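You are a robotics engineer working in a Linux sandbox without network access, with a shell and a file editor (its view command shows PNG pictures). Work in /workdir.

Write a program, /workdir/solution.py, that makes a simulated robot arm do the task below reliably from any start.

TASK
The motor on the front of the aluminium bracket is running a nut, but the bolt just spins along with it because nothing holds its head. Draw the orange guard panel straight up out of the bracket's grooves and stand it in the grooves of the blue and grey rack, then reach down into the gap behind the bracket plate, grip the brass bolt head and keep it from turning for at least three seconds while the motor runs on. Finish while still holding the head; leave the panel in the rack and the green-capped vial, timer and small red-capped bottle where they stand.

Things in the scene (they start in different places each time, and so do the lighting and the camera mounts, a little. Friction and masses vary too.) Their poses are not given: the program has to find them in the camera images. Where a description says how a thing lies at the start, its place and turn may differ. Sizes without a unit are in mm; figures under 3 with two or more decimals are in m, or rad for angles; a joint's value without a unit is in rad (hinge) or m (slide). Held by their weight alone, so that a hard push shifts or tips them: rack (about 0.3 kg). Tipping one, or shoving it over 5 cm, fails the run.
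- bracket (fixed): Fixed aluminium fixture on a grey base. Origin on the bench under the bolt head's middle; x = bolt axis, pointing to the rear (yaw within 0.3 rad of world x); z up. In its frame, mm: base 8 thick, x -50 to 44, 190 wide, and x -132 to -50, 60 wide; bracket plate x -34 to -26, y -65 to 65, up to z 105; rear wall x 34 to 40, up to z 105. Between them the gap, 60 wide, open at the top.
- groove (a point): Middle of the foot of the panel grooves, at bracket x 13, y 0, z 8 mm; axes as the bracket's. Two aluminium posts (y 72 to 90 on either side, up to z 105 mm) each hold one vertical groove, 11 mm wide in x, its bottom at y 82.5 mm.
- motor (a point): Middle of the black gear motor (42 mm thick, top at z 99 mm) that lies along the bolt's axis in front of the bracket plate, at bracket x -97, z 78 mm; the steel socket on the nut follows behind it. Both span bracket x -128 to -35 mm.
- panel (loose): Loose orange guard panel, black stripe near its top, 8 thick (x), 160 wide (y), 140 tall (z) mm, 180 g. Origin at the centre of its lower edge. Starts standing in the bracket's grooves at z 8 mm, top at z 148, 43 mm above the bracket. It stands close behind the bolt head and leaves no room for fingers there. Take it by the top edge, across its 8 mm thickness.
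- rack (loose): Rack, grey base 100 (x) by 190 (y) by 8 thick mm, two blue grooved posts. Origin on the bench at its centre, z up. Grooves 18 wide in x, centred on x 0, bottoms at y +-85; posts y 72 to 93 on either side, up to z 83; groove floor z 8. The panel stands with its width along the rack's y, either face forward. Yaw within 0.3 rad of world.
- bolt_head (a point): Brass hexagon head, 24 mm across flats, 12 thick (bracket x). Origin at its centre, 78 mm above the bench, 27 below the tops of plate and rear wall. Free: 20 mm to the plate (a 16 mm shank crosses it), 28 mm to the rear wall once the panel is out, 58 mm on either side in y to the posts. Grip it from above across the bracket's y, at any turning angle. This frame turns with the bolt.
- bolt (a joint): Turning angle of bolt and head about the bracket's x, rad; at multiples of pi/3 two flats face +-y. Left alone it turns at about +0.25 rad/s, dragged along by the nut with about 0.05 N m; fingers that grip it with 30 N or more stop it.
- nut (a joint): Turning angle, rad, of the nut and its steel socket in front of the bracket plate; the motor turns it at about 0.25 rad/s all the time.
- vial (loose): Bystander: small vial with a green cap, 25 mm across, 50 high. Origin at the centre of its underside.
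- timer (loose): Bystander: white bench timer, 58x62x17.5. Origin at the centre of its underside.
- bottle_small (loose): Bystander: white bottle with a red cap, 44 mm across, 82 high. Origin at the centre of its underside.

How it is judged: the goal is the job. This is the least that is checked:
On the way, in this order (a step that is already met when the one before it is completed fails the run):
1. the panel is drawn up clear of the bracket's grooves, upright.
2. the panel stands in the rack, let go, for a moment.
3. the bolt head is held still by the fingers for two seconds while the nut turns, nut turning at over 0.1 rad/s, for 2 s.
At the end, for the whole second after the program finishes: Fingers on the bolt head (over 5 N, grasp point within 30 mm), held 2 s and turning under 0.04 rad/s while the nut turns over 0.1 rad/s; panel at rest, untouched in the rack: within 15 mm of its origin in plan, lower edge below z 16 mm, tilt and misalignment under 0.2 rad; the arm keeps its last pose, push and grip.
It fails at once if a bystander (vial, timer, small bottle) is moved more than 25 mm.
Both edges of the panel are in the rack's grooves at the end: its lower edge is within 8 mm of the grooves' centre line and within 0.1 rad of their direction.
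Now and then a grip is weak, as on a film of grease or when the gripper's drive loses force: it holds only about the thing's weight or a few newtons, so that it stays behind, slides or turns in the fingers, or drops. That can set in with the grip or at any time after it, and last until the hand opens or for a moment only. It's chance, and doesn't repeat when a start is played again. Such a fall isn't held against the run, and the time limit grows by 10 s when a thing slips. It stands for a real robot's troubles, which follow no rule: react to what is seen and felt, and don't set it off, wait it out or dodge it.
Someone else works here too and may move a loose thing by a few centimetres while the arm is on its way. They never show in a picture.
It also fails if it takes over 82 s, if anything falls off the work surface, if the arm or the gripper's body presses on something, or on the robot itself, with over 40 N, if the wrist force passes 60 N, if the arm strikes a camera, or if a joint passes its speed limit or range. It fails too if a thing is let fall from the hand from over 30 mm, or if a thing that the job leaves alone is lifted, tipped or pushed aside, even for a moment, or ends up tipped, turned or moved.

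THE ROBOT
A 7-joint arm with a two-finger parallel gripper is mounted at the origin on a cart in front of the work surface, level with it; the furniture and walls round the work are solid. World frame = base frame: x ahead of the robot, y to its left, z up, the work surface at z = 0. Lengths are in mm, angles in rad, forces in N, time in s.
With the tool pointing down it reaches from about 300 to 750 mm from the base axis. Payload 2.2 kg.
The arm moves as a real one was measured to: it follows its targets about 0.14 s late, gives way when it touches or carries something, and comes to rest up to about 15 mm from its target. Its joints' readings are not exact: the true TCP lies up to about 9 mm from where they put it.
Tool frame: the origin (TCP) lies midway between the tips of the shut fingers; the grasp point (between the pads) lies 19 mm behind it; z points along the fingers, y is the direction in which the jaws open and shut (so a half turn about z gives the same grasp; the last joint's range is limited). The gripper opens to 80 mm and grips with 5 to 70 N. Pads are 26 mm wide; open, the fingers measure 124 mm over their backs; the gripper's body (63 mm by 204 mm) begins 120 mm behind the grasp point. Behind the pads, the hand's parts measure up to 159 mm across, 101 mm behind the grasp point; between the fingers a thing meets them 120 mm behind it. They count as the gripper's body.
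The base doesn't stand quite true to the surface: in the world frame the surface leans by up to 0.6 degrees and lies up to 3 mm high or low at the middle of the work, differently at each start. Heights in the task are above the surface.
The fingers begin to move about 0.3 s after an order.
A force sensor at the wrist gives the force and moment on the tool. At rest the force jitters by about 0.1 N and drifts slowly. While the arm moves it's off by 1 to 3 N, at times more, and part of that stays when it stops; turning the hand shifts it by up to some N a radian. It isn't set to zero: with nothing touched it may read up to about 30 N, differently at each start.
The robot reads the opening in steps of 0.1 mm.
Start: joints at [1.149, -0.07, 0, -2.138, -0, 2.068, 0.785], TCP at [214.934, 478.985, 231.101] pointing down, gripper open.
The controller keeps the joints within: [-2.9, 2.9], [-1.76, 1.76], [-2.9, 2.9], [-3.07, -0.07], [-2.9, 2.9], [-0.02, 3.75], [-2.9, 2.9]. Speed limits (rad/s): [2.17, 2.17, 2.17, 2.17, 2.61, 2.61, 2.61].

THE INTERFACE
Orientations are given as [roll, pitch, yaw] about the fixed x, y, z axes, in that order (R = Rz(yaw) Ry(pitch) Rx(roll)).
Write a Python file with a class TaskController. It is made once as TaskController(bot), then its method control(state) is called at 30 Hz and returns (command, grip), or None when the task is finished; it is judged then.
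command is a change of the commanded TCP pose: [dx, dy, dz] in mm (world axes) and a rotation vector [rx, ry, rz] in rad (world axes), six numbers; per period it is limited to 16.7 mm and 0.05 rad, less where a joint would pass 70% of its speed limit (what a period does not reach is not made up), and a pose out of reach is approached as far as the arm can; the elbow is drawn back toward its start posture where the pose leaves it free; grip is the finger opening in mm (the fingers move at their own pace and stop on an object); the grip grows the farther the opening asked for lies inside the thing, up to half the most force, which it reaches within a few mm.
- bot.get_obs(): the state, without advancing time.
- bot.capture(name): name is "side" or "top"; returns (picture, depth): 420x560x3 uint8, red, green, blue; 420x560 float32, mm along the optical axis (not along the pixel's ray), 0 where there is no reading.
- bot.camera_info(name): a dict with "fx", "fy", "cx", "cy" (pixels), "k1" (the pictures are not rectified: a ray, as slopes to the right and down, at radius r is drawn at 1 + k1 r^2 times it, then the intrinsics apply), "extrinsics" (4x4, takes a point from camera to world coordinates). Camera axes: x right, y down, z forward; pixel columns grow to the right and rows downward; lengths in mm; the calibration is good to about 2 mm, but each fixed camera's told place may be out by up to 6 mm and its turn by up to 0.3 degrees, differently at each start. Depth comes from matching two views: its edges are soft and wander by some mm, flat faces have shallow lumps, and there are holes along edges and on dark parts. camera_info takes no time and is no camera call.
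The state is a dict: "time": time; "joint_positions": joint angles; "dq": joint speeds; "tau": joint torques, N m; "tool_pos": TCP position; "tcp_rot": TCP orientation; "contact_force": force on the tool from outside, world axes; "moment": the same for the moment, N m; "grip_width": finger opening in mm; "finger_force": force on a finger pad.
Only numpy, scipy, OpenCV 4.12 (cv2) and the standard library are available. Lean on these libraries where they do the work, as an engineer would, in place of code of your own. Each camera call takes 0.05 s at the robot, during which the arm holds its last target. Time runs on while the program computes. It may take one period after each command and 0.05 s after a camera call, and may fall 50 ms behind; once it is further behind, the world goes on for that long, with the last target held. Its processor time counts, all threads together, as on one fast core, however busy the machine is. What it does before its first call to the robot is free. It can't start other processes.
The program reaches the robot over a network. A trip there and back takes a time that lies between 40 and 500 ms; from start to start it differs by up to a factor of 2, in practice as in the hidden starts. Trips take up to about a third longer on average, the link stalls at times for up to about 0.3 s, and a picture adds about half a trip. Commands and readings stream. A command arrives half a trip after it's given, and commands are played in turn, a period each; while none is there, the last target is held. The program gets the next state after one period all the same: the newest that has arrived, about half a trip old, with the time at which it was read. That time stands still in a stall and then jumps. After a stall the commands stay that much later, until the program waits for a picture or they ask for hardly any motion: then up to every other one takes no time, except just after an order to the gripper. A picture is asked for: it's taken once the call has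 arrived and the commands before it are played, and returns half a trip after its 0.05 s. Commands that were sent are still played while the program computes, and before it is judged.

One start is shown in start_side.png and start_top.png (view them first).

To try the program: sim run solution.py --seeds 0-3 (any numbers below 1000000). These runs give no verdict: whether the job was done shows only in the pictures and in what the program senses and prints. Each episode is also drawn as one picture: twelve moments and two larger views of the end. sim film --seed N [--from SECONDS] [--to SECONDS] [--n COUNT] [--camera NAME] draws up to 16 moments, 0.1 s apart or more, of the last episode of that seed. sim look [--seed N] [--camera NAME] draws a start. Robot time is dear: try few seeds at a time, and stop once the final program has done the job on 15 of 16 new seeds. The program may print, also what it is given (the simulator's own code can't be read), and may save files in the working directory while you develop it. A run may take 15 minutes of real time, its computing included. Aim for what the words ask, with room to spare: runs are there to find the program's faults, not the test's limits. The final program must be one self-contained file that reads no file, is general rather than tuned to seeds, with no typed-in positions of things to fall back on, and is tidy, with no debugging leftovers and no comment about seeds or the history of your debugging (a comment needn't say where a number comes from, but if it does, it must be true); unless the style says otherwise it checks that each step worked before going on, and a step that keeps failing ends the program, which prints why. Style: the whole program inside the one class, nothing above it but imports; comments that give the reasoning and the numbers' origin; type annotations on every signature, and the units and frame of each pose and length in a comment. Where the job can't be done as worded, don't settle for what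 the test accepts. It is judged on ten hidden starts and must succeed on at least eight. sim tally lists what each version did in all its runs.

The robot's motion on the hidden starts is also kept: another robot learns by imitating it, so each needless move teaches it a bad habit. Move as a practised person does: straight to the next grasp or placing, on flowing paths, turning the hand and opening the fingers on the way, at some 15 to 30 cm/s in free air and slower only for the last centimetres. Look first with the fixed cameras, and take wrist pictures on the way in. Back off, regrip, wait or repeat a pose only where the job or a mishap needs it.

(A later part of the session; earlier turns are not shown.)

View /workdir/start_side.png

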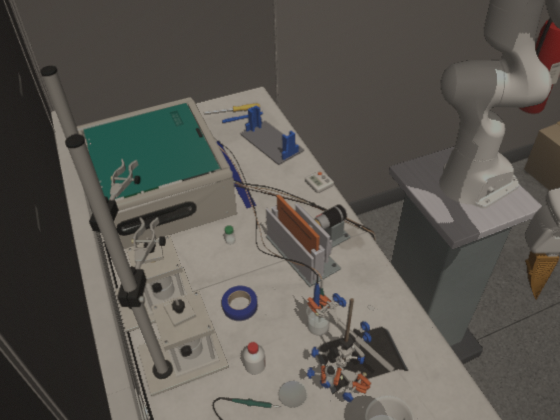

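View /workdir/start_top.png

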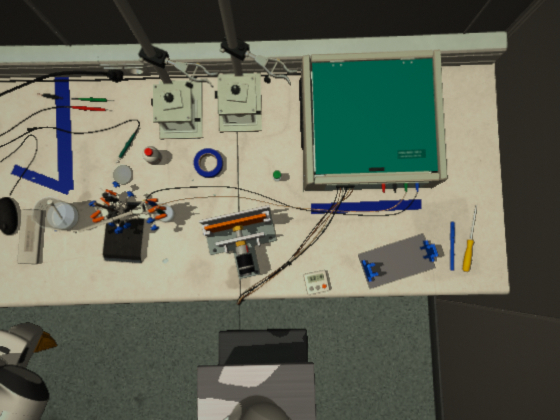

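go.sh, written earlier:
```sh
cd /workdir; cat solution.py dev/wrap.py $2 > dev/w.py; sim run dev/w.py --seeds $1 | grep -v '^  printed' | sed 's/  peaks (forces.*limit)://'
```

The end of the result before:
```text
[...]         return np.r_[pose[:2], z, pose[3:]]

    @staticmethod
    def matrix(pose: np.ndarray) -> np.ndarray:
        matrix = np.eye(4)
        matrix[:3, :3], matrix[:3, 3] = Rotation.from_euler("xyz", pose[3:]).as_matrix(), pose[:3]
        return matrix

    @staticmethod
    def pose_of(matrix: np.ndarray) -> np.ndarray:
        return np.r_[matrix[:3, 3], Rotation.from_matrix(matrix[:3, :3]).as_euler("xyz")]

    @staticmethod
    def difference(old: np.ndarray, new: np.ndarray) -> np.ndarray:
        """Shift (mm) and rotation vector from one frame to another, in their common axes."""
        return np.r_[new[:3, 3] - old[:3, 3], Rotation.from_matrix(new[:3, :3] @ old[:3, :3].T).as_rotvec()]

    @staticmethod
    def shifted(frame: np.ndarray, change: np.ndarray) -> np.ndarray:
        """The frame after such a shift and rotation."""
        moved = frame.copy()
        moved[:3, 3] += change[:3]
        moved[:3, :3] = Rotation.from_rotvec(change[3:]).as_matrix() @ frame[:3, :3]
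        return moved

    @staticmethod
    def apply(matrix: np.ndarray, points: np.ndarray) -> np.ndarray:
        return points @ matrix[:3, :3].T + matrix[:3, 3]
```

```bash
cd /workdir; sed -n 282,515p solution.py; ls dev; cat dev/go.sh dev/off.py dev/ov.py
```

```bash
cd /workdir; sim look --seed 214 --camera side; sim look --seed 215 --camera side; sim look --seed 214 --camera top; sim look --seed 215 --camera top; ls data | head -80
```

```text
        """The soft pads read up to 5 mm less than the head's size; the shank is only 16."""
        return 17.0 < self.state["grip_width"] < 29.0

    def touch_along_panel(self, free: dict) -> float:
        """Where the panel's lower edge is pushed up, mm along the rack's y; 0 if it is not.

        `free` is a state from when it hung free.
        """
        force, moment = (self.state[key] - free[key] for key in ("contact_force", "moment"))
        if force[2] < self.TOUCH - 1:
            return 0.0
        # About the lower edge: 0.4 m under the sensor, going by logged side pushes.
        moment = moment + np.cross([0, 0, 0.4], force)
        return 1000 * moment[:2] @ [np.cos(self.rack[5]), np.sin(self.rack[5])] / force[2]

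    def holding_panel(self) -> bool:
        """The 8 mm panel reads about 6 mm between the soft pads."""
        return 3.5 < self.state["grip_width"] < 11.0

    def panel_lost(self) -> bool:
        return not self.holding_panel()

    def panel(self) -> np.ndarray:
        """Pose of the held panel."""
        return self.pose_of(self.matrix(self.hand()) @ self.in_hand)

    def over_rack(self, rise: float, aside: float = 0.0) -> np.ndarray:
        """Pose of the hand that has the panel `rise` above its seat and `aside` along the rack, mm."""
        panel = self.matrix(self.rack) @ self.matrix(np.r_[0, aside, self.PANEL_TOP + rise, 0, 0, 0])
        return self.pose_of(panel @ np.linalg.inv(self.in_hand))

    def seated(self, panel: np.ndarray) -> bool:
        """Whether a panel at this pose has its lower corners at the foot of the grooves."""
        corners = np.array([[0, y, -self.PANEL_HEIGHT] for y in (-80, 80)])
        x, y, z = self.apply(np.linalg.inv(self.matrix(self.rack)) @ self.matrix(panel), corners).T
        # A panel beside the posts would have x over 19 mm; one on top of them, z 83 mm.
        return bool(abs(x).max() < 9 and abs(y.mean()) < 12 and z.max() < 22)

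    # ------------------------------------------------------------------- motion

    def move(self, legs: Sequence[tuple[np.ndarray, float, float]], limit: float,
             stop: Optional[Callable[[], bool]] = None,
             axes: Sequence[int] = (0, 1, 2)) -> Generator[None, None, bool]:
        """Runs through legs of (hand pose, speed in mm/s, lead in s) in one flow.

        Each leg starts `lead` before the last one ends, which rounds the corner.
        Halts and returns False as soon as `stop` is true, or the wrist force along the
        given world axes has changed by `limit` N.
        """
        steps, start = np.zeros((0, 6)), self.goal
        for pose, speed, lead in legs:
            change = pose - start
            # 1 rad counts as 270 mm, which keeps the wrist near half its speed limit.
            length = max(np.linalg.norm(change[:3]), 270 * np.linalg.norm(change[3:]))
            ramp = 0.2 + speed / 750    # s to speed up or slow down, 0.6 at most
            times = np.arange(0.5, (length / speed + ramp) / self.PERIOD) * self.PERIOD
            pace = np.sin(np.pi / 2 * np.minimum(np.minimum(times, times[::-1]) / ramp, 1)) ** 2
            first = max(len(steps) - round(lead / self.PERIOD), 0)
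            steps = np.pad(steps, ((0, max(first + len(pace) - len(steps), 0)), (0, 0)))
            steps[first:first + len(pace)] += np.outer(pace / pace.sum(), change)
            start = pose
        forces: deque = deque(maxlen=12)    # only 0.4 s: the reading shifts as the hand turns
        for step in steps:
            forces.append(self.state["contact_force"])
            push = np.linalg.norm((forces[-1] - forces[0])[list(axes)])
            if push > limit:
                self.restart_here()
                return False
            if stop and stop():
                return False
            self.goal = self.goal + step
            yield
        return True

    def until(self, done: Callable[[], bool], timeout: float) -> Generator[None, None, bool]:
        for _ in range(round(timeout / self.PERIOD)):
            if done():
                return True
            yield
        return done()

    def settle(self) -> Generator[None, None, None]:
        """Waits until the lagging hand is down to 30 mm/s, slow enough for a picture."""
        yield from self.until(lambda: np.linalg.norm(self.jacobian(0.0)[:3] @ self.state["dq"]) < 0.03, 0.8)

    def open_to(self, opening: float) -> Generator[None, None, None]:
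        """Orders an opening (mm), and waits only until the pads are clear of the panel."""
        self.grip = opening
        if not (yield from self.until(lambda: self.state["grip_width"] > 12, 2.0)):
            raise RuntimeError("the fingers did not open")

    def closed_on(self, holding: Callable[[], bool]) -> Generator[None, None, bool]:
        """Waits for the closing fingers; True if they grip the thing firmly."""
        yield from self.until(holding, 2.0)
        firm = yield from self.until(lambda: self.state["finger_force"] >= self.FIRM, 0.6)
        self.restart_here()    # accept where the fixed thing has pulled the hand to
        return firm and holding()

    def raise_by(self, rise: float) -> Generator[None, None, None]:
        """Raises the hand by `rise` mm from where it really is."""
        self.restart_here()
        raised = self.at_height(self.goal, self.goal[2] + max(rise, 0))
        yield from self.move([(raised, self.NEAR, 0.0)], np.inf)

    def restart_here(self) -> None:
        """Makes the present pose the goal, so that the arm stops straining."""
        self.goal = self.hand()
        self.history.clear()
        self.history.append((self.goal, self.goal + self.bias))

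    def friction_lead(self, step: np.ndarray) -> np.ndarray:
        """How far the command must lead the hand for the joints to overcome their friction.

        The arm acts as a spring, so a joint that turns back sticks until the command
        has moved by up to 10 mm. `step` is this period's change of the goal; it and the
        result are [shift in mm, rotation vector], world axes.
        """
        angles = self.state["joint_positions"]
        tips, flange = self.jacobian(0.0), self.jacobian(205.0)
        inverse = np.linalg.pinv(tips)
        # Besides the step, the controller draws the elbow (joint 3) back to its start.
        elbow = np.eye(7)[2] * -0.027 * angles[2]
        turns = inverse @ (step * self.TO_SI - tips @ elbow) + elbow
        self.drive = np.clip(self.drive + turns / 0.004, -1, 1)    # 8 mrad for a full reversal
        spring = np.diag(self.JOINT_SPRING) + flange.T @ np.diag(self.TOOL_SPRING) @ flange
        return tips @ np.linalg.solve(spring, self.FRICTION * self.drive) / self.TO_SI

    def jacobian(self, behind: float) -> np.ndarray:
        """Joint speeds to velocity (m and rad, world axes) `behind` mm behind the fingertips."""
        frame, frames = np.eye(4), []
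        for (reach, rise, twist), angle in zip(self.LINKS, self.state["joint_positions"]):
            c, s = np.cos(angle), np.sin(angle)
            across = np.array([[1, 0, 0, reach], [0, np.cos(twist), -np.sin(twist), 0],
                               [0, np.sin(twist), np.cos(twist), 0], [0, 0, 0, 1]])
            frame = frame @ across @ np.array([[c, -s, 0, 0], [s, c, 0, 0], [0, 0, 1, rise], [0, 0, 0, 1]])
            frames.append(frame[:3])
        axes, origins = np.array(frames)[:, :, 2], np.array(frames)[:, :, 3]
        point = self.state["tool_pos"] - behind * axes[-1]
        return np.r_[np.cross(axes, point - origins).T / 1000, axes.T]

    def learn_bias(self) -> None:
        """Cancels the offset that remains between command and arm, from load for one.

        The reading is compared with the command it answers. That is about 9 periods
        old (arm lag plus network), but the delay varies, so the past goal nearest to
        the reading is preferred. Slow motion teaches most: at rest the offset is that
        of stuck joints or of contact, and in fast motion it is mostly lag.
        """
        if len(self.history) < self.history.maxlen:
            return    # the arm is still answering commands from before a restart
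        goals, sent = np.array(self.history).transpose(1, 0, 2)
        hand = self.hand()
        age = np.arange(len(goals), 0, -1)
        then = np.argmin(((goals - hand)[:, :3] ** 2).sum(1) + (1.5 * (age - 9)) ** 2)
        speed = np.linalg.norm((goals[-5] - goals[-13])[:3]) / (8 * self.PERIOD)
        gain = 0.13 * min(speed / 20, 1) / (1 + (speed / 130) ** 2)    # speed in mm/s
        most = np.array([20, 20, 20, 0.04, 0.04, 0.04])    # mm and rad: the arm's worst
        self.bias = np.clip(self.bias + gain * (sent[then] - hand - self.bias), -most, most)

    def hand(self) -> np.ndarray:
        """Pose of the hand, from the joint readings."""
        tool = self.matrix(np.r_[self.state["tool_pos"], self.state["tcp_rot"]])
        return self.pose_of(np.linalg.inv(self.bench) @ tool @ np.diag([1, -1, -1, 1]))

    # ------------------------------------------------------------------- seeing

    def survey(self) -> None:
        """Levels the cameras on the bench and finds the panel and the rack."""
        shots = {name: self.bot.capture(name) for name in self.cameras}
        self.level_cameras(shots)
        top, side = (self.colours(name, *shots[name]) for name in ("top", "side"))
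        self.home = self.detect_panel(top)
        self.rack = from_top = self.detect_rack(top)
        if not self.find_rack(side, from_top):
            raise RuntimeError("the side camera does not see the rack")
        # The cameras' errors are independent: make them agree by meeting half way.
        half = (self.rack - from_top)[:2] / 2
        self.cameras["top"]["extrinsics"][:2, 3] += half
        self.cameras["side"]["extrinsics"][:2, 3] -= half
        self.home[:2] += half
        self.rack = (self.rack + from_top) / 2
        self.restart_here()
        self.commanded = self.bench @ self.matrix(self.goal)

    def level_cameras(self, shots: dict[str, tuple[np.ndarray, np.ndarray]]) -> None:
        """Fits the bench plane in each depth picture; puts the cameras in the bench frame.

        What the two planes share is the bench's lean; the rest is camera error.
        """
        normals, heights = {}, {}    # world frame; each camera's height over its plane, mm
        for name, (picture, depth) in shots.items():
            rows, cols = np.mgrid[0:depth.shape[0]:4, 0:depth.shape[1]:4].reshape(2, -1)
            points = self.points(name, rows, cols, depth[rows, cols])
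            # Near z = 0 and beyond the arm's inner reach, which leaves out the cart.
            flat = (abs(points[:, 2]) < 20) & (points[:, 0] > 300) & (points[:, 0] < 900)
            terms, z = np.c_[points[flat, :2], np.ones(flat.sum())], points[flat, 2]
            a, b, c = least_squares(lambda p: terms @ p - z, np.zeros(3), lambda p: terms.copy(),
                                    loss="cauchy", f_scale=4.0, x_scale="jac").x
            normals[name] = np.array([-a, -b, 1]) / np.linalg.norm([a, b, 1])
            heights[name] = normals[name] @ (self.cameras[name]["extrinsics"][:3, 3] - [0, 0, c])
            grey = np.median(picture[rows[flat], cols[flat]], axis=0)
            self.white[name] = (grey.mean() / grey).astype(np.float32)
        up = np.mean(list(normals.values()), axis=0)
        self.bench[:3, :3] = Rotation.align_vectors([up], [[0, 0, 1]])[0].as_matrix()
        self.bench[2, 3] = np.mean([up @ camera["extrinsics"][:3, 3] - heights[name]
                                    for name, camera in self.cameras.items()])
        for name, camera in self.cameras.items():
            told = np.array(camera["extrinsics"])
            told[:3, :3] = Rotation.align_vectors([up], [normals[name]])[0].as_matrix() @ told[:3, :3]
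            camera["extrinsics"] = np.linalg.inv(self.bench) @ told
            camera["extrinsics"][2, 3] = heights[name]

    def look(self, name: str) -> dict:
        """Takes a picture, and the state that goes with it."""
        shot = self.bot.capture(name)
        self.state = self.bot.get_obs()
        self.history.extend([self.history[-1]] * 6)    # the target was held for some 0.2 s
        return self.colours(name, *shot)

    def colours(self, name: str, picture: np.ndarray, depth: np.ndarray) -> dict:
        """For each pixel, the share of it that is orange, blue, and amber (the fingers)."""
        red, green, blue = cv2.split(picture.astype(np.float32) * self.white[name])
        total = red + blue + 10
        # Where green lies between the other two: a hue that mixing with grey leaves alone.
        hue = (green - np.minimum(red, blue)) / np.maximum(abs(red - blue), 1)

        def share(chroma: np.ndarray) -> np.ndarray:
            # Saturation tells the coloured things, even in shade, from the tinted greys.
            # On an outline, chroma mixes in proportion between that of its two sides.
            inside = (chroma > 0.16 * total).astype(np.uint8)
            near, far = np.ones((3, 3)), np.ones((5, 5))
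            low, high = cv2.erode(np.maximum(chroma, 0), far), cv2.dilate(chroma, near)
            mixed = np.clip((chroma - low) / np.maximum(high - low, 10), 0, 1)
            return np.maximum(cv2.erode(inside, near), mixed * cv2.dilate(inside, near))
cap.py
common.py
entry.py
ev.py
go.sh
ident.py
ident2.py
ident3.py
ident4.py
inj.py
log.py
mom.py
off.py
ov.py
prof.py
proto.py
proto_body.py
rt.py
s.png
slid.py
t.png
t1.py
t2.py
v4.py
view.py
view2.py
view3.py
vis.py
w.py
wrap.py
cd /workdir; cat solution.py dev/wrap.py $2 > dev/w.py; sim run dev/w.py --seeds $1 | grep -v '^  printed' | sed 's/  peaks (forces.*limit)://'
import sys,time,os; sys.path.insert(0,'.')
from common import *
from solution import TaskController as TC
np.set_printoptions(suppress=True,linewidth=200,precision=2)
class T(TC):
    def fit(s,v,c,m,g,sp,r):
        f=super().fit(v,c,m,g,sp,r); print('%s/%s %.2f'%(v['name'][0],c[0],f['match']),end='  '); return f
for f in sorted(glob.glob('data/run_*.pkl'),key=os.path.getmtime):
    d=pickle.load(open(f,'rb')); c=T.__new__(T); c.cameras=d['cams']; c.white=d['white']; V=[c.colours(n,p,D.astype(np.float32)) for t,n,p,D in d['shots']]
    print(f[9:-4].ljust(8),end=' '); c.home=c.detect_panel(V[0]); c.rack=c.detect_rack(V[0]); c.find_rack(V[1],c.rack); c.find_rack(V[2],c.rack); c.rack=d['log'][-1]['rack']
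    print('| end',c.panel_stands_in_rack(V[-1]),'bracket at start',c.panel_stands_in_bracket(V[1]),'later',[bool(c.panel_stands_in_bracket(v)) for v in V[2:] if v['name']=='side'],(c.home-d['log'][0]['goal']*0)[:2])
import pickle,sys,numpy as np,cv2
sys.path.insert(0,'.')
from solution import TaskController as T
d=pickle.load(open('data/run_%s.pkl'%sys.argv[1],'rb')); c=T.__new__(T); c.cameras=d['cams']; c.white=d['white']; tiles=[]
for t,n,p,D in d['shots']:
    if t<5 or n!='side': continue
    l=[l for l in d['log'] if l['time']>=t][0]; u,v=c.project(n,l['rack'][None,:3]+[0,0,100])[0].astype(int); S=7; u0,v0=u-35,max(v-75,0)
    v_=c.colours(n,p,D); 
    col=[]
    for im in (np.clip(p[...,::-1]*1.4,0,255).astype(np.uint8),(np.dstack([v_['blue'],v_['amber'],v_['orange']])*255).astype(np.uint8)):
        im=cv2.resize(im[v0:v0+135,u0:u0+70],None,fx=S,fy=S,interpolation=cv2.INTER_CUBIC)
        for m,pose in((c.panel_model(),l['panel']),(c.rack_model(),l['rack'])):
            for b,_ in m:
                q=(c.project(n,c.apply(c.matrix(pose),b))-[u0,v0]+.5)*S; cv2.polylines(im,[cv2.convexHull(q.astype(np.int32))],True,(255,255,255))
        cv2.putText(im,'%.1f'%t,(5,20),0,.7,(0,255,0)); col.append(im)
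    tiles.append(np.vstack(col))
cv2.imwrite('dev/t.png',np.hstack(tiles))
```

```text
picture: /workdir/pics/look_1.png
picture: /workdir/pics/look_2.png
picture: /workdir/pics/look_3.png
picture: /workdir/pics/look_4.png
cap_1799213327951864112.pkl
cap_1799213328015314186.pkl
cap_1799213328023465659.pkl
cap_1799213329497051904.pkl
cap_1799213332862765030.pkl
cap_1799213332901699898.pkl
proto_1799213535978922746.pkl
proto_1799213541690075696.pkl
run_502_110.pkl
run_510_86.pkl
run_511_114.pkl
run_511_58.pkl
run_514_-13.pkl
run_519_48.pkl
run_520_19.pkl
run_522_89.pkl
run_524_56.pkl
run_526_112.pkl
run_528_79.pkl
run_529_37.pkl
run_530_38.pkl
run_531_87.pkl
run_532_86.pkl
run_537_40.pkl
run_538_99.pkl
run_540_99.pkl
```

View /workdir/pics/look_1.png

View /workdir/pics/look_2.png

View /workdir/pics/look_3.png

View /workdir/pics/look_4.png

```bash
cd /workdir; cat dev/cap.py dev/common.py dev/wrap.py
```

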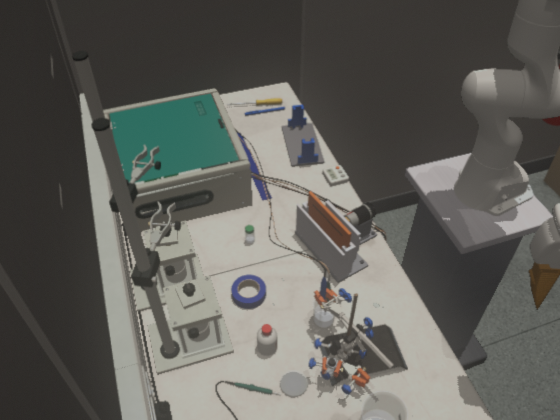

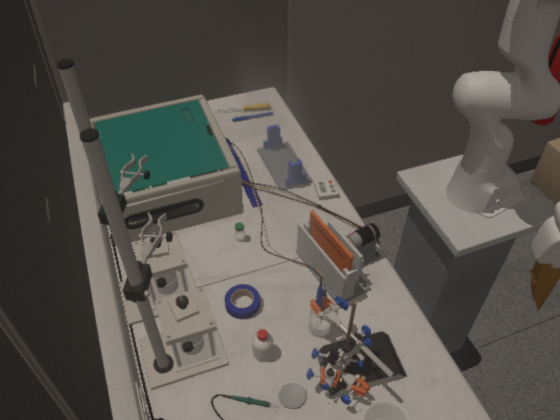

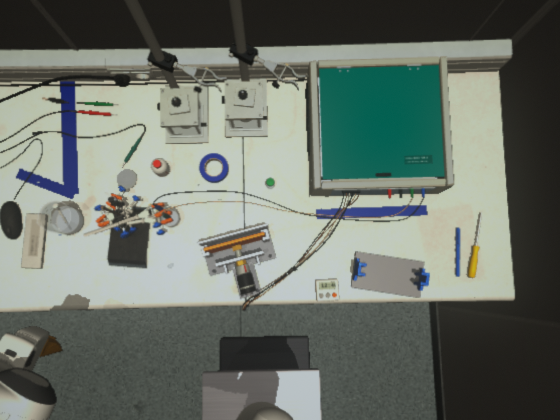

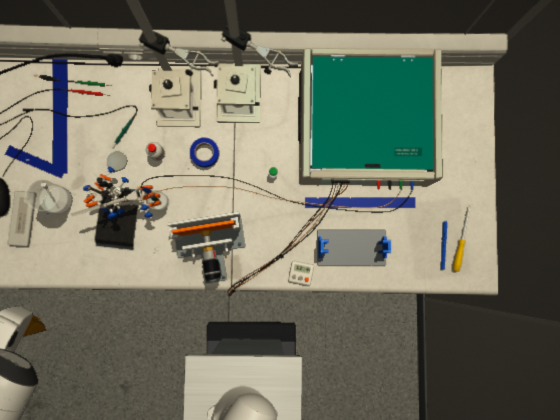

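```text
import numpy as np, pickle, time, os
class TaskController:
    def __init__(s, bot):
        s.bot=bot
        o=bot.get_obs(); print(o)
        d={'obs':o}
        for n in ('top','side'):
            d[n]=[bot.capture(n) for _ in range(2)]
            d[n+'_info']=bot.camera_info(n)
            print(d[n+'_info'], bot.get_obs()['time'])
        k=len(os.listdir('/workdir/data'))
        pickle.dump(d,open('/workdir/data/cap_%d.pkl'%time.time_ns(),'wb'))
    def control(s,state):
        return None
import numpy as np, pickle, glob, cv2
def proj(info,P):
    P=np.atleast_2d(P)
    T=np.linalg.inv(info['extrinsics']); p=P@T[:3,:3].T+T[:3,3]; s=p[:,:2]/p[:,2:]; s=s*(1+info['k1']*(s**2).sum(1,keepdims=True))
    return s*[info['fx'],info['fy']]+[info['cx'],info['cy']]
def cloud(info,D):
    v,u=np.mgrid[:420,:560]; d=np.stack([(u-info['cx'])/info['fx'],(v-info['cy'])/info['fy']],-1); s=d.copy()
    for _ in range(8): s=d/(1+info['k1']*(s**2).sum(-1,keepdims=True))
    p=np.concatenate([s,np.ones((420,560,1))],-1)*D[...,None]
    T=info['extrinsics']; return p@T[:3,:3].T+T[:3,3]

import pickle, time as _t
np.set_printoptions(suppress=True,linewidth=200,precision=1)
_B=TaskController
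def _f(p): return np.r_[p[:3],p[3:]*1000]
class TaskController(_B):
    def __init__(s,bot):
        s.log=[]; s.shots=[]; s.tag=''; super().__init__(bot)
    def say(s,*a): print('%.1f'%s.state['time'],*a)
    def control(s,st):
        r=super().control(st)
        s.log.append(dict(st,goal=s.goal.copy(),bias=s.bias.copy(),hand=s.hand(),g=s.grip,servo=1,rack=s.rack.copy(),panel=s.panel()))
        if r is None:
            k='%d_%d'%(s.home[0],s.home[1]); print('log',k,'w',round(st['grip_width'],1),'ff',round(st['finger_force'],1))
            pickle.dump({'log':s.log,'shots':s.shots,'cams':s.cameras,'white':s.white},open('/workdir/data/run_%s.pkl'%k,'wb'))
        return r
    def colours(s,n,p,d):
        s.shots.append((s.state['time'],n,p,d.astype(np.float16))); return super().colours(n,p,d)
    def fit(s,v,c,m,g,sp,r):
        f=super().fit(v,c,m,g,sp,r); s.fits=getattr(s,'fits',[])[-1:]+[f]
        if c=='orange' and s.state['time']>2 and (sp[2]==0): s.say(v['name'],'panel',_f(f['pose']-g),'m %.2f'%f['match'])
        elif c=='blue' and s.state['time']>2 and (f['match']<.7 or np.linalg.norm((f['pose']-g)[:2])>1.5): s.say(v['name'],'rack d',_f(f['pose']-g),'m %.2f'%f['match'])
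        return f
    def sight_panel_and_rack(s,knocked):
        H=s.in_hand; super().sight_panel_and_rack(knocked)
        s.say('sight d',_f(s.panel()-s.pose_of(s.matrix(s.hand())@H)),'in rack',_f(s.pose_of(np.linalg.inv(s.matrix(s.rack))@s.matrix(s.panel())@s.matrix(np.r_[0,0,-140,0,0,0]))),' '.join('c%.1f m%.2f'%(f['cost'],f['match']) for f in s.fits))
    def move(s,legs,*a,**k):
        r=yield from super().move(legs,*a,**k)
        if not r: s.say('move stopped',_f(s.hand()),s.state['contact_force'],'w %.1f ff %.1f'%(s.state['grip_width'],s.state['finger_force']))
        return r
    def closed_on(s,h):
        g=s.goal.copy(); r=yield from super().closed_on(h); s.say('closed',r,'pulled',_f(s.hand()-g),'w %.1f'%s.state['grip_width']); return r
```

```bash
cd /workdir; cp solution.py dev/v5.py; mkdir -p data/caps; cat > dev/cap2.py <<'E'
import numpy as np, pickle
class TaskController:
    def __init__(s, bot):
        d={'obs':bot.get_obs(),'shots':{n:bot.capture(n) for n in('top','side')},'info':{n:dict(bot.camera_info(n)) for n in('top','side')}}
        k='%.2f'%d['info']['side']['extrinsics'][0][3]; print(k)
        pickle.dump(d,open('/workdir/data/caps/%s.pkl'%k,'wb'))
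    def control(s,state): return None
E
sim run dev/cap2.py --seeds 214-215
cat > dev/off2.py <<'E'
import sys,glob,pickle,copy,numpy as np,cv2,importlib; sys.path[:0]=['.','dev']
TC=importlib.import_module(sys.argv[1]).TaskController
np.set_printoptions(suppress=True,linewidth=200,precision=2)
class Bot:
    def __init__(s,d): s.d=d
    def get_obs(s): return s.d['obs']
    def camera_info(s,n): return copy.deepcopy(s.d['info'][n])
    def capture(s,n): return s.d['shots'][n]
class T(TC):
    def fit(s,v,c,m,g,sp,r):
        f=super().fit(v,c,m,g,sp,r); print('%s/%s %.2f'%(v['name'][0],c[0],f['match']),f['pose'][[0,1,5]],end='  '); s.last=(v,f,g); return f
tiles=[]
for f in sorted(glob.glob('data/caps/*.pkl')):
    d=pickle.load(open(f,'rb')); c=T(Bot(d)); print(f[10:],end=' ')
    try: c.survey()
    except RuntimeError as e: print(e,end='')
    print(c.white['side'])
    v,ft,g=c.last; p=d['shots']['side'][0]; u,w=c.project('side',g[None,:3]+[0,0,40])[0].astype(int); S=7; u0,v0=u-35,w-45; col=[]
    for im in (np.clip(p[...,::-1]*1.4,0,255).astype(np.uint8),(np.dstack([v['blue'],v['amber'],v['orange']])*255).astype(np.uint8)):
        im=cv2.resize(im[v0:v0+90,u0:u0+70],None,fx=S,fy=S,interpolation=cv2.INTER_NEAREST)
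        for b,_ in c.rack_model():
            q=(c.project('side',c.apply(c.matrix(ft['pose']),b))-[u0,v0]+.5)*S; cv2.polylines(im,[cv2.convexHull(q.astype(np.int32))],True,(255,255,255))
        col.append(im)
    tiles.append(np.hstack(col))
cv2.imwrite('dev/t.png',np.vstack(tiles[:3]))
E
python3 dev/off2.py solution
```

View /workdir/dev/t.png

```text
seed 214: ran (1.72 s)
  peaks (forces smoothed over 0.04 s; joint_speed as a share of its limit): {'wrist_N': 0.02, 'joint_speed': 0.0}
  printed:
    864.03
seed 215: ran (1.72 s)
  peaks (forces smoothed over 0.04 s; joint_speed as a share of its limit): {'wrist_N': 0.03, 'joint_speed': 0.0}
  printed:
    889.34
2 run
864.03.pkl t/o 0.86 [489.99  57.14   0.24]  t/b 0.21 [564.03 341.    -0.38]  t/b 0.79 [ 399.39 -355.22   -0.18]  s/b 0.49 [ 402.61 -356.88   -0.16]  the side camera does not see the rack[0.97 0.99 1.04]
889.34.pkl t/o 0.87 [496.26 109.56   0.18]  t/b 0.21 [570.56 345.81  -0.38]  t/b 0.83 [ 453.36 -291.21    0.01]  s/b 0.17 [ 455.72 -301.41    0.01]  the side camera does not see the rack[0.94 1.   1.07]
```

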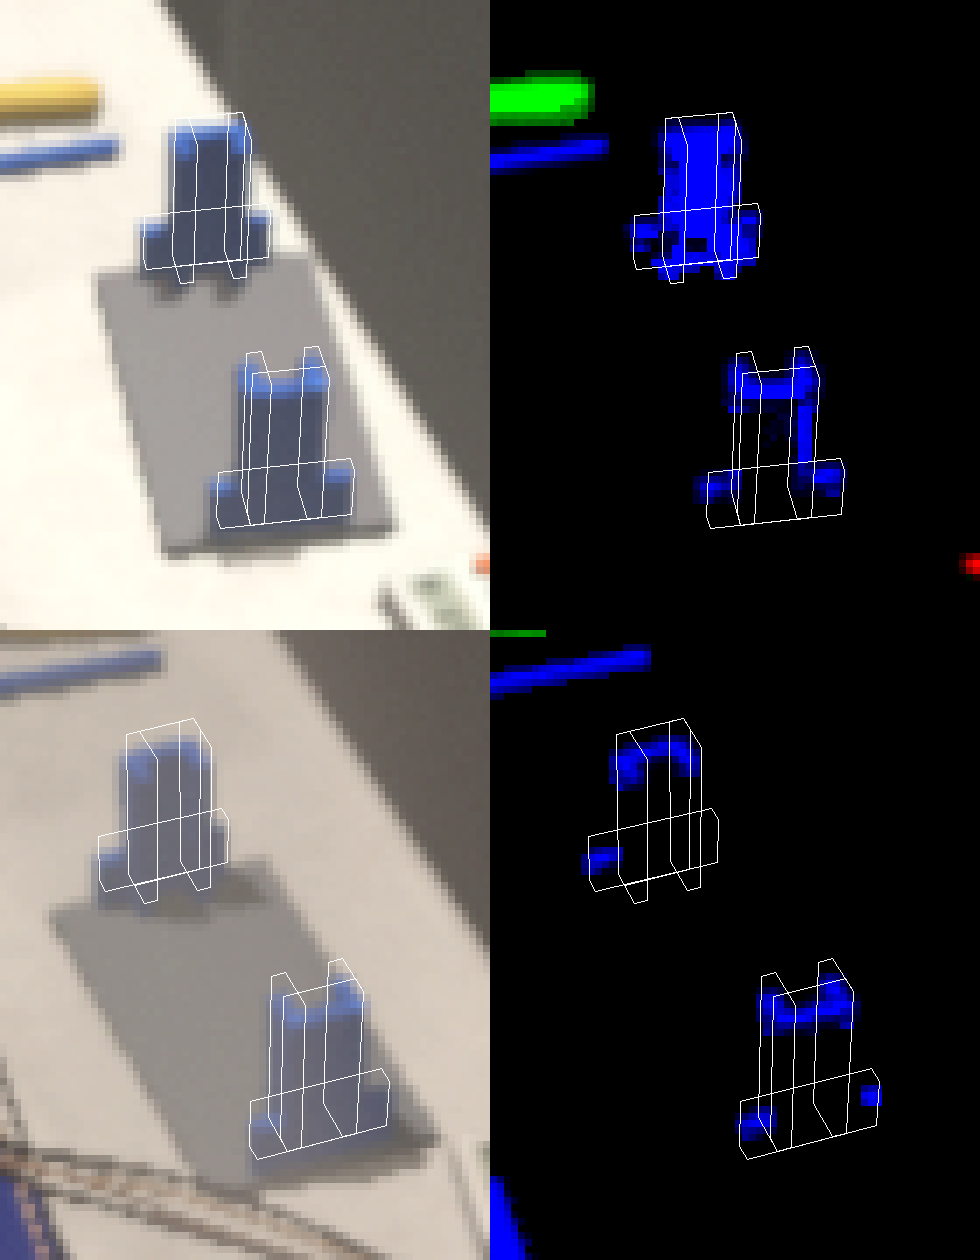

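```bash
cd /workdir; cat > dev/chk.py <<'E'
import sys,glob,pickle,copy,os,numpy as np,cv2; sys.path[:0]=['.','dev']
from v5 import TaskController as TC
np.set_printoptions(suppress=True,linewidth=200,precision=2)
class Bot:
    def __init__(s,d): s.d=d
    def get_obs(s): return s.d['obs']
    def camera_info(s,n): return copy.deepcopy(s.d['info'][n])
    def capture(s,n): return s.d['shots'][n]
def scenes():
    for f in sorted(glob.glob('data/caps/*.pkl')):
        d=pickle.load(open(f,'rb')); c=TC(Bot(d)); c.level_cameras(d['shots']); yield f[10:-4],c.cameras,c.white,[(0,n,*d['shots'][n]) for n in('top','side')]
    for f in sorted(glob.glob('data/run_*.pkl'),key=os.path.getmtime):
        d=pickle.load(open(f,'rb')); yield f[9:-4],d['cams'],d['white'],[(t,n,p,D.astype(np.float32)) for t,n,p,D in d['shots']]
if __name__=='__main__':
  for k,cams,white,shots in scenes():
    c=TC.__new__(TC); c.cameras=cams; c.white=white; top=c.colours(*shots[0][1:]); rack=c.detect_rack(top); home=c.detect_panel(top)
    out=k.ljust(9)
    for t,n,p,D in shots[:2]:
        q=p.astype(np.float32)*white[n]; r,g,b=cv2.split(q); sat=(b-r)/(b+r+10)
        m=c.render(n,c.rack_model(),rack,(0,0,560,420))>.9; ins=cv2.erode(m.astype(np.uint8),np.ones((3,3)))>0
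        ring=(cv2.dilate(m.astype(np.uint8),np.ones((19,19)))>0)&~(cv2.dilate(m.astype(np.uint8),np.ones((9,9)))>0)
        o=c.render(n,[(c.box((-4,4),(-80,80),(-43,0)),255)],home,(0,0,560,420))>.9
        out+=' | %s in %s ring %s orange %s dark %s'%(n,np.percentile(sat[ins],[20,50,90]),np.percentile(sat[ring],[5,50,95]),np.percentile(-sat[o],[30,60]),np.percentile(q.reshape(-1,3),.5,axis=0).round())
    print(out)
E
python3 dev/chk.py; python3 - <<'E'
import cv2,pickle,numpy as np,glob
for f,l in zip(['864.03','889.34'],[1,2]):
    p=pickle.load(open('/workdir/data/caps/%s.pkl'%f,'rb'))['shots']['side'][0][...,::-1]; L=cv2.imread('/workdir/pics/look_%d.png'%l); print(abs(p.astype(int)-L).mean())
    cv2.imwrite('/workdir/dev/s%d.png'%l,np.hstack([p,L]))
cv2.imwrite('/workdir/dev/s.png',np.vstack([cv2.imread('/workdir/dev/s%d.png'%l) for l in(1,2)]))
E
```

View /workdir/dev/s.png

```text
864.03    | top in [0.19 0.39 0.53] ring [-0.02 -0.01  0.03] orange [0.43 0.51] dark [ 5. 24. 23.] | side in [0.15 0.17 0.29] ring [-0.02 -0.    0.01] orange [0.18 0.22] dark [44. 43. 41.]
889.34    | top in [0.67 0.7  0.76] ring [-0.    0.03  0.07] orange [0.89 0.93] dark [ 0. 19. 14.] | side in [0.1  0.11 0.15] ring [-0.    0.    0.03] orange [0.29 0.36] dark [35. 34. 28.]
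511_114   | top in [0.74 0.76 0.78] ring [0.   0.02 0.07] orange [0.91 0.95] dark [ 0. 19. 14.] | side in [0.55 0.57 0.59] ring [-0.    0.    0.04] orange [0.48 0.51] dark [20. 22. 21.]
524_56    | top in [0.76 0.78 0.79] ring [-0.05  0.    0.06] orange [0.91 0.94] dark [ 0. 20. 16.] | side in [0.56 0.57 0.59] ring [-0.07  0.    0.04] orange [0.48 0.5 ] dark [20. 22. 22.]
502_110   | top in [0.76 0.78 0.8 ] ring [-0.01  0.01  0.03] orange [0.93 0.95] dark [ 0. 18. 13.] | side in [0.56 0.57 0.59] ring [-0.01 -0.    0.02] orange [0.49 0.52] dark [24. 25. 22.]
530_38    | top in [0.3  0.48 0.54] ring [-0.    0.01  0.02] orange [0.49 0.59] dark [ 4. 21. 19.] | side in [0.57 0.59 0.63] ring [-0.02  0.    0.03] orange [0.44 0.53] dark [17. 18. 18.]
529_37    | top in [0.3  0.48 0.54] ring [-0.    0.01  0.02] orange [0.49 0.59] dark [ 4. 21. 19.] | side in [0.57 0.59 0.63] ring [-0.02  0.    0.03] orange [0.45 0.53] dark [17. 18. 18.]
520_19    | top in [0.63 0.69 0.75] ring [-0.    0.02  0.04] orange [0.8  0.86] dark [ 0. 20. 15.] | side in [0.53 0.56 0.6 ] ring [-0.04  0.    0.03] orange [0.49 0.52] dark [16. 20. 19.]
540_99    | top in [0.63 0.65 0.71] ring [-0.12 -0.04  0.02] orange [0.82 0.88] dark [ 0. 18. 13.] | side in [0.52 0.55 0.59] ring [-0.05 -0.01  0.01] orange [0.47 0.53] dark [17. 17. 15.]
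537_40    | top in [0.66 0.69 0.73] ring [-0.04 -0.03  0.01] orange [0.82 0.87] dark [ 0. 20. 14.] | side in [0.25 0.27 0.35] ring [-0.08  0.01  0.01] orange [0.28 0.38] dark [33. 31. 26.]
522_89    | top in [0.64 0.68 0.74] ring [-0.06  0.02  0.03] orange [0.83 0.92] dark [ 0. 17. 15.] | side in [0.55 0.57 0.61] ring [-0.01  0.    0.04] orange [0.47 0.52] dark [18. 22. 20.]
514_-13   | top in [0.77 0.81 0.83] ring [-0.01  0.03  0.07] orange [0.91 0.95] dark [ 0. 17. 12.] | side in [0.37 0.38 0.41] ring [-0.02  0.    0.22] orange [0.32 0.37] dark [31. 30. 30.]
538_99    | top in [0.46 0.55 0.61] ring [-0.01  0.01  0.03] orange [0.58 0.67] dark [ 0. 28. 27.] | side in [0.18 0.21 0.26] ring [-0.02  0.    0.02] orange [0.22 0.31] dark [42. 43. 33.]
510_86    | top in [0.37 0.54 0.58] ring [0.   0.01 0.04] orange [0.59 0.67] dark [ 7. 31. 30.] | side in [0.54 0.55 0.57] ring [-0.    0.    0.03] orange [0.48 0.52] dark [20. 25. 24.]
531_87    | top in [0.69 0.71 0.75] ring [-0.03  0.01  0.06] orange [0.91 0.94] dark [ 0. 21. 14.] | side in [0.55 0.56 0.59] ring [-0.05 -0.    0.04] orange [0.48 0.52] dark [18. 20. 19.]
532_86    | top in [0.23 0.38 0.58] ring [-0.02  0.01  0.03] orange [0.53 0.63] dark [ 3. 21. 21.] | side in [0.57 0.59 0.62] ring [-0.02 -0.    0.03] orange [0.49 0.51] dark [17. 19. 19.]
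511_58    | top in [0.2  0.41 0.5 ] ring [-0.05 -0.03  0.  ] orange [0.44 0.54] dark [ 3. 26. 23.] | side in [0.55 0.58 0.61] ring [-0.02 -0.01  0.01] orange [0.49 0.56] dark [17. 19. 15.]
528_79    | top in [0.72 0.75 0.78] ring [-0.04 -0.02  0.01] orange [0.87 0.93] dark [ 0. 19. 13.] | side in [0.56 0.58 0.62] ring [-0.04 -0.    0.01] orange [0.51 0.55] dark [16. 17. 16.]
519_48    | top in [0.73 0.75 0.77] ring [-0.    0.01  0.04] orange [0.92 0.95] dark [ 0. 22. 16.] | side in [0.55 0.56 0.58] ring [-0.    0.    0.03] orange [0.45 0.5 ] dark [21. 23. 24.]
526_112   | top in [0.62 0.67 0.73] ring [-0.03  0.    0.03] orange [0.7  0.75] dark [ 0. 19. 14.] | side in [0.55 0.57 0.61] ring [-0.01  0.    0.08] orange [0.5  0.53] dark [17. 21. 18.]
0.5806023242630386
0.6251842403628118
```

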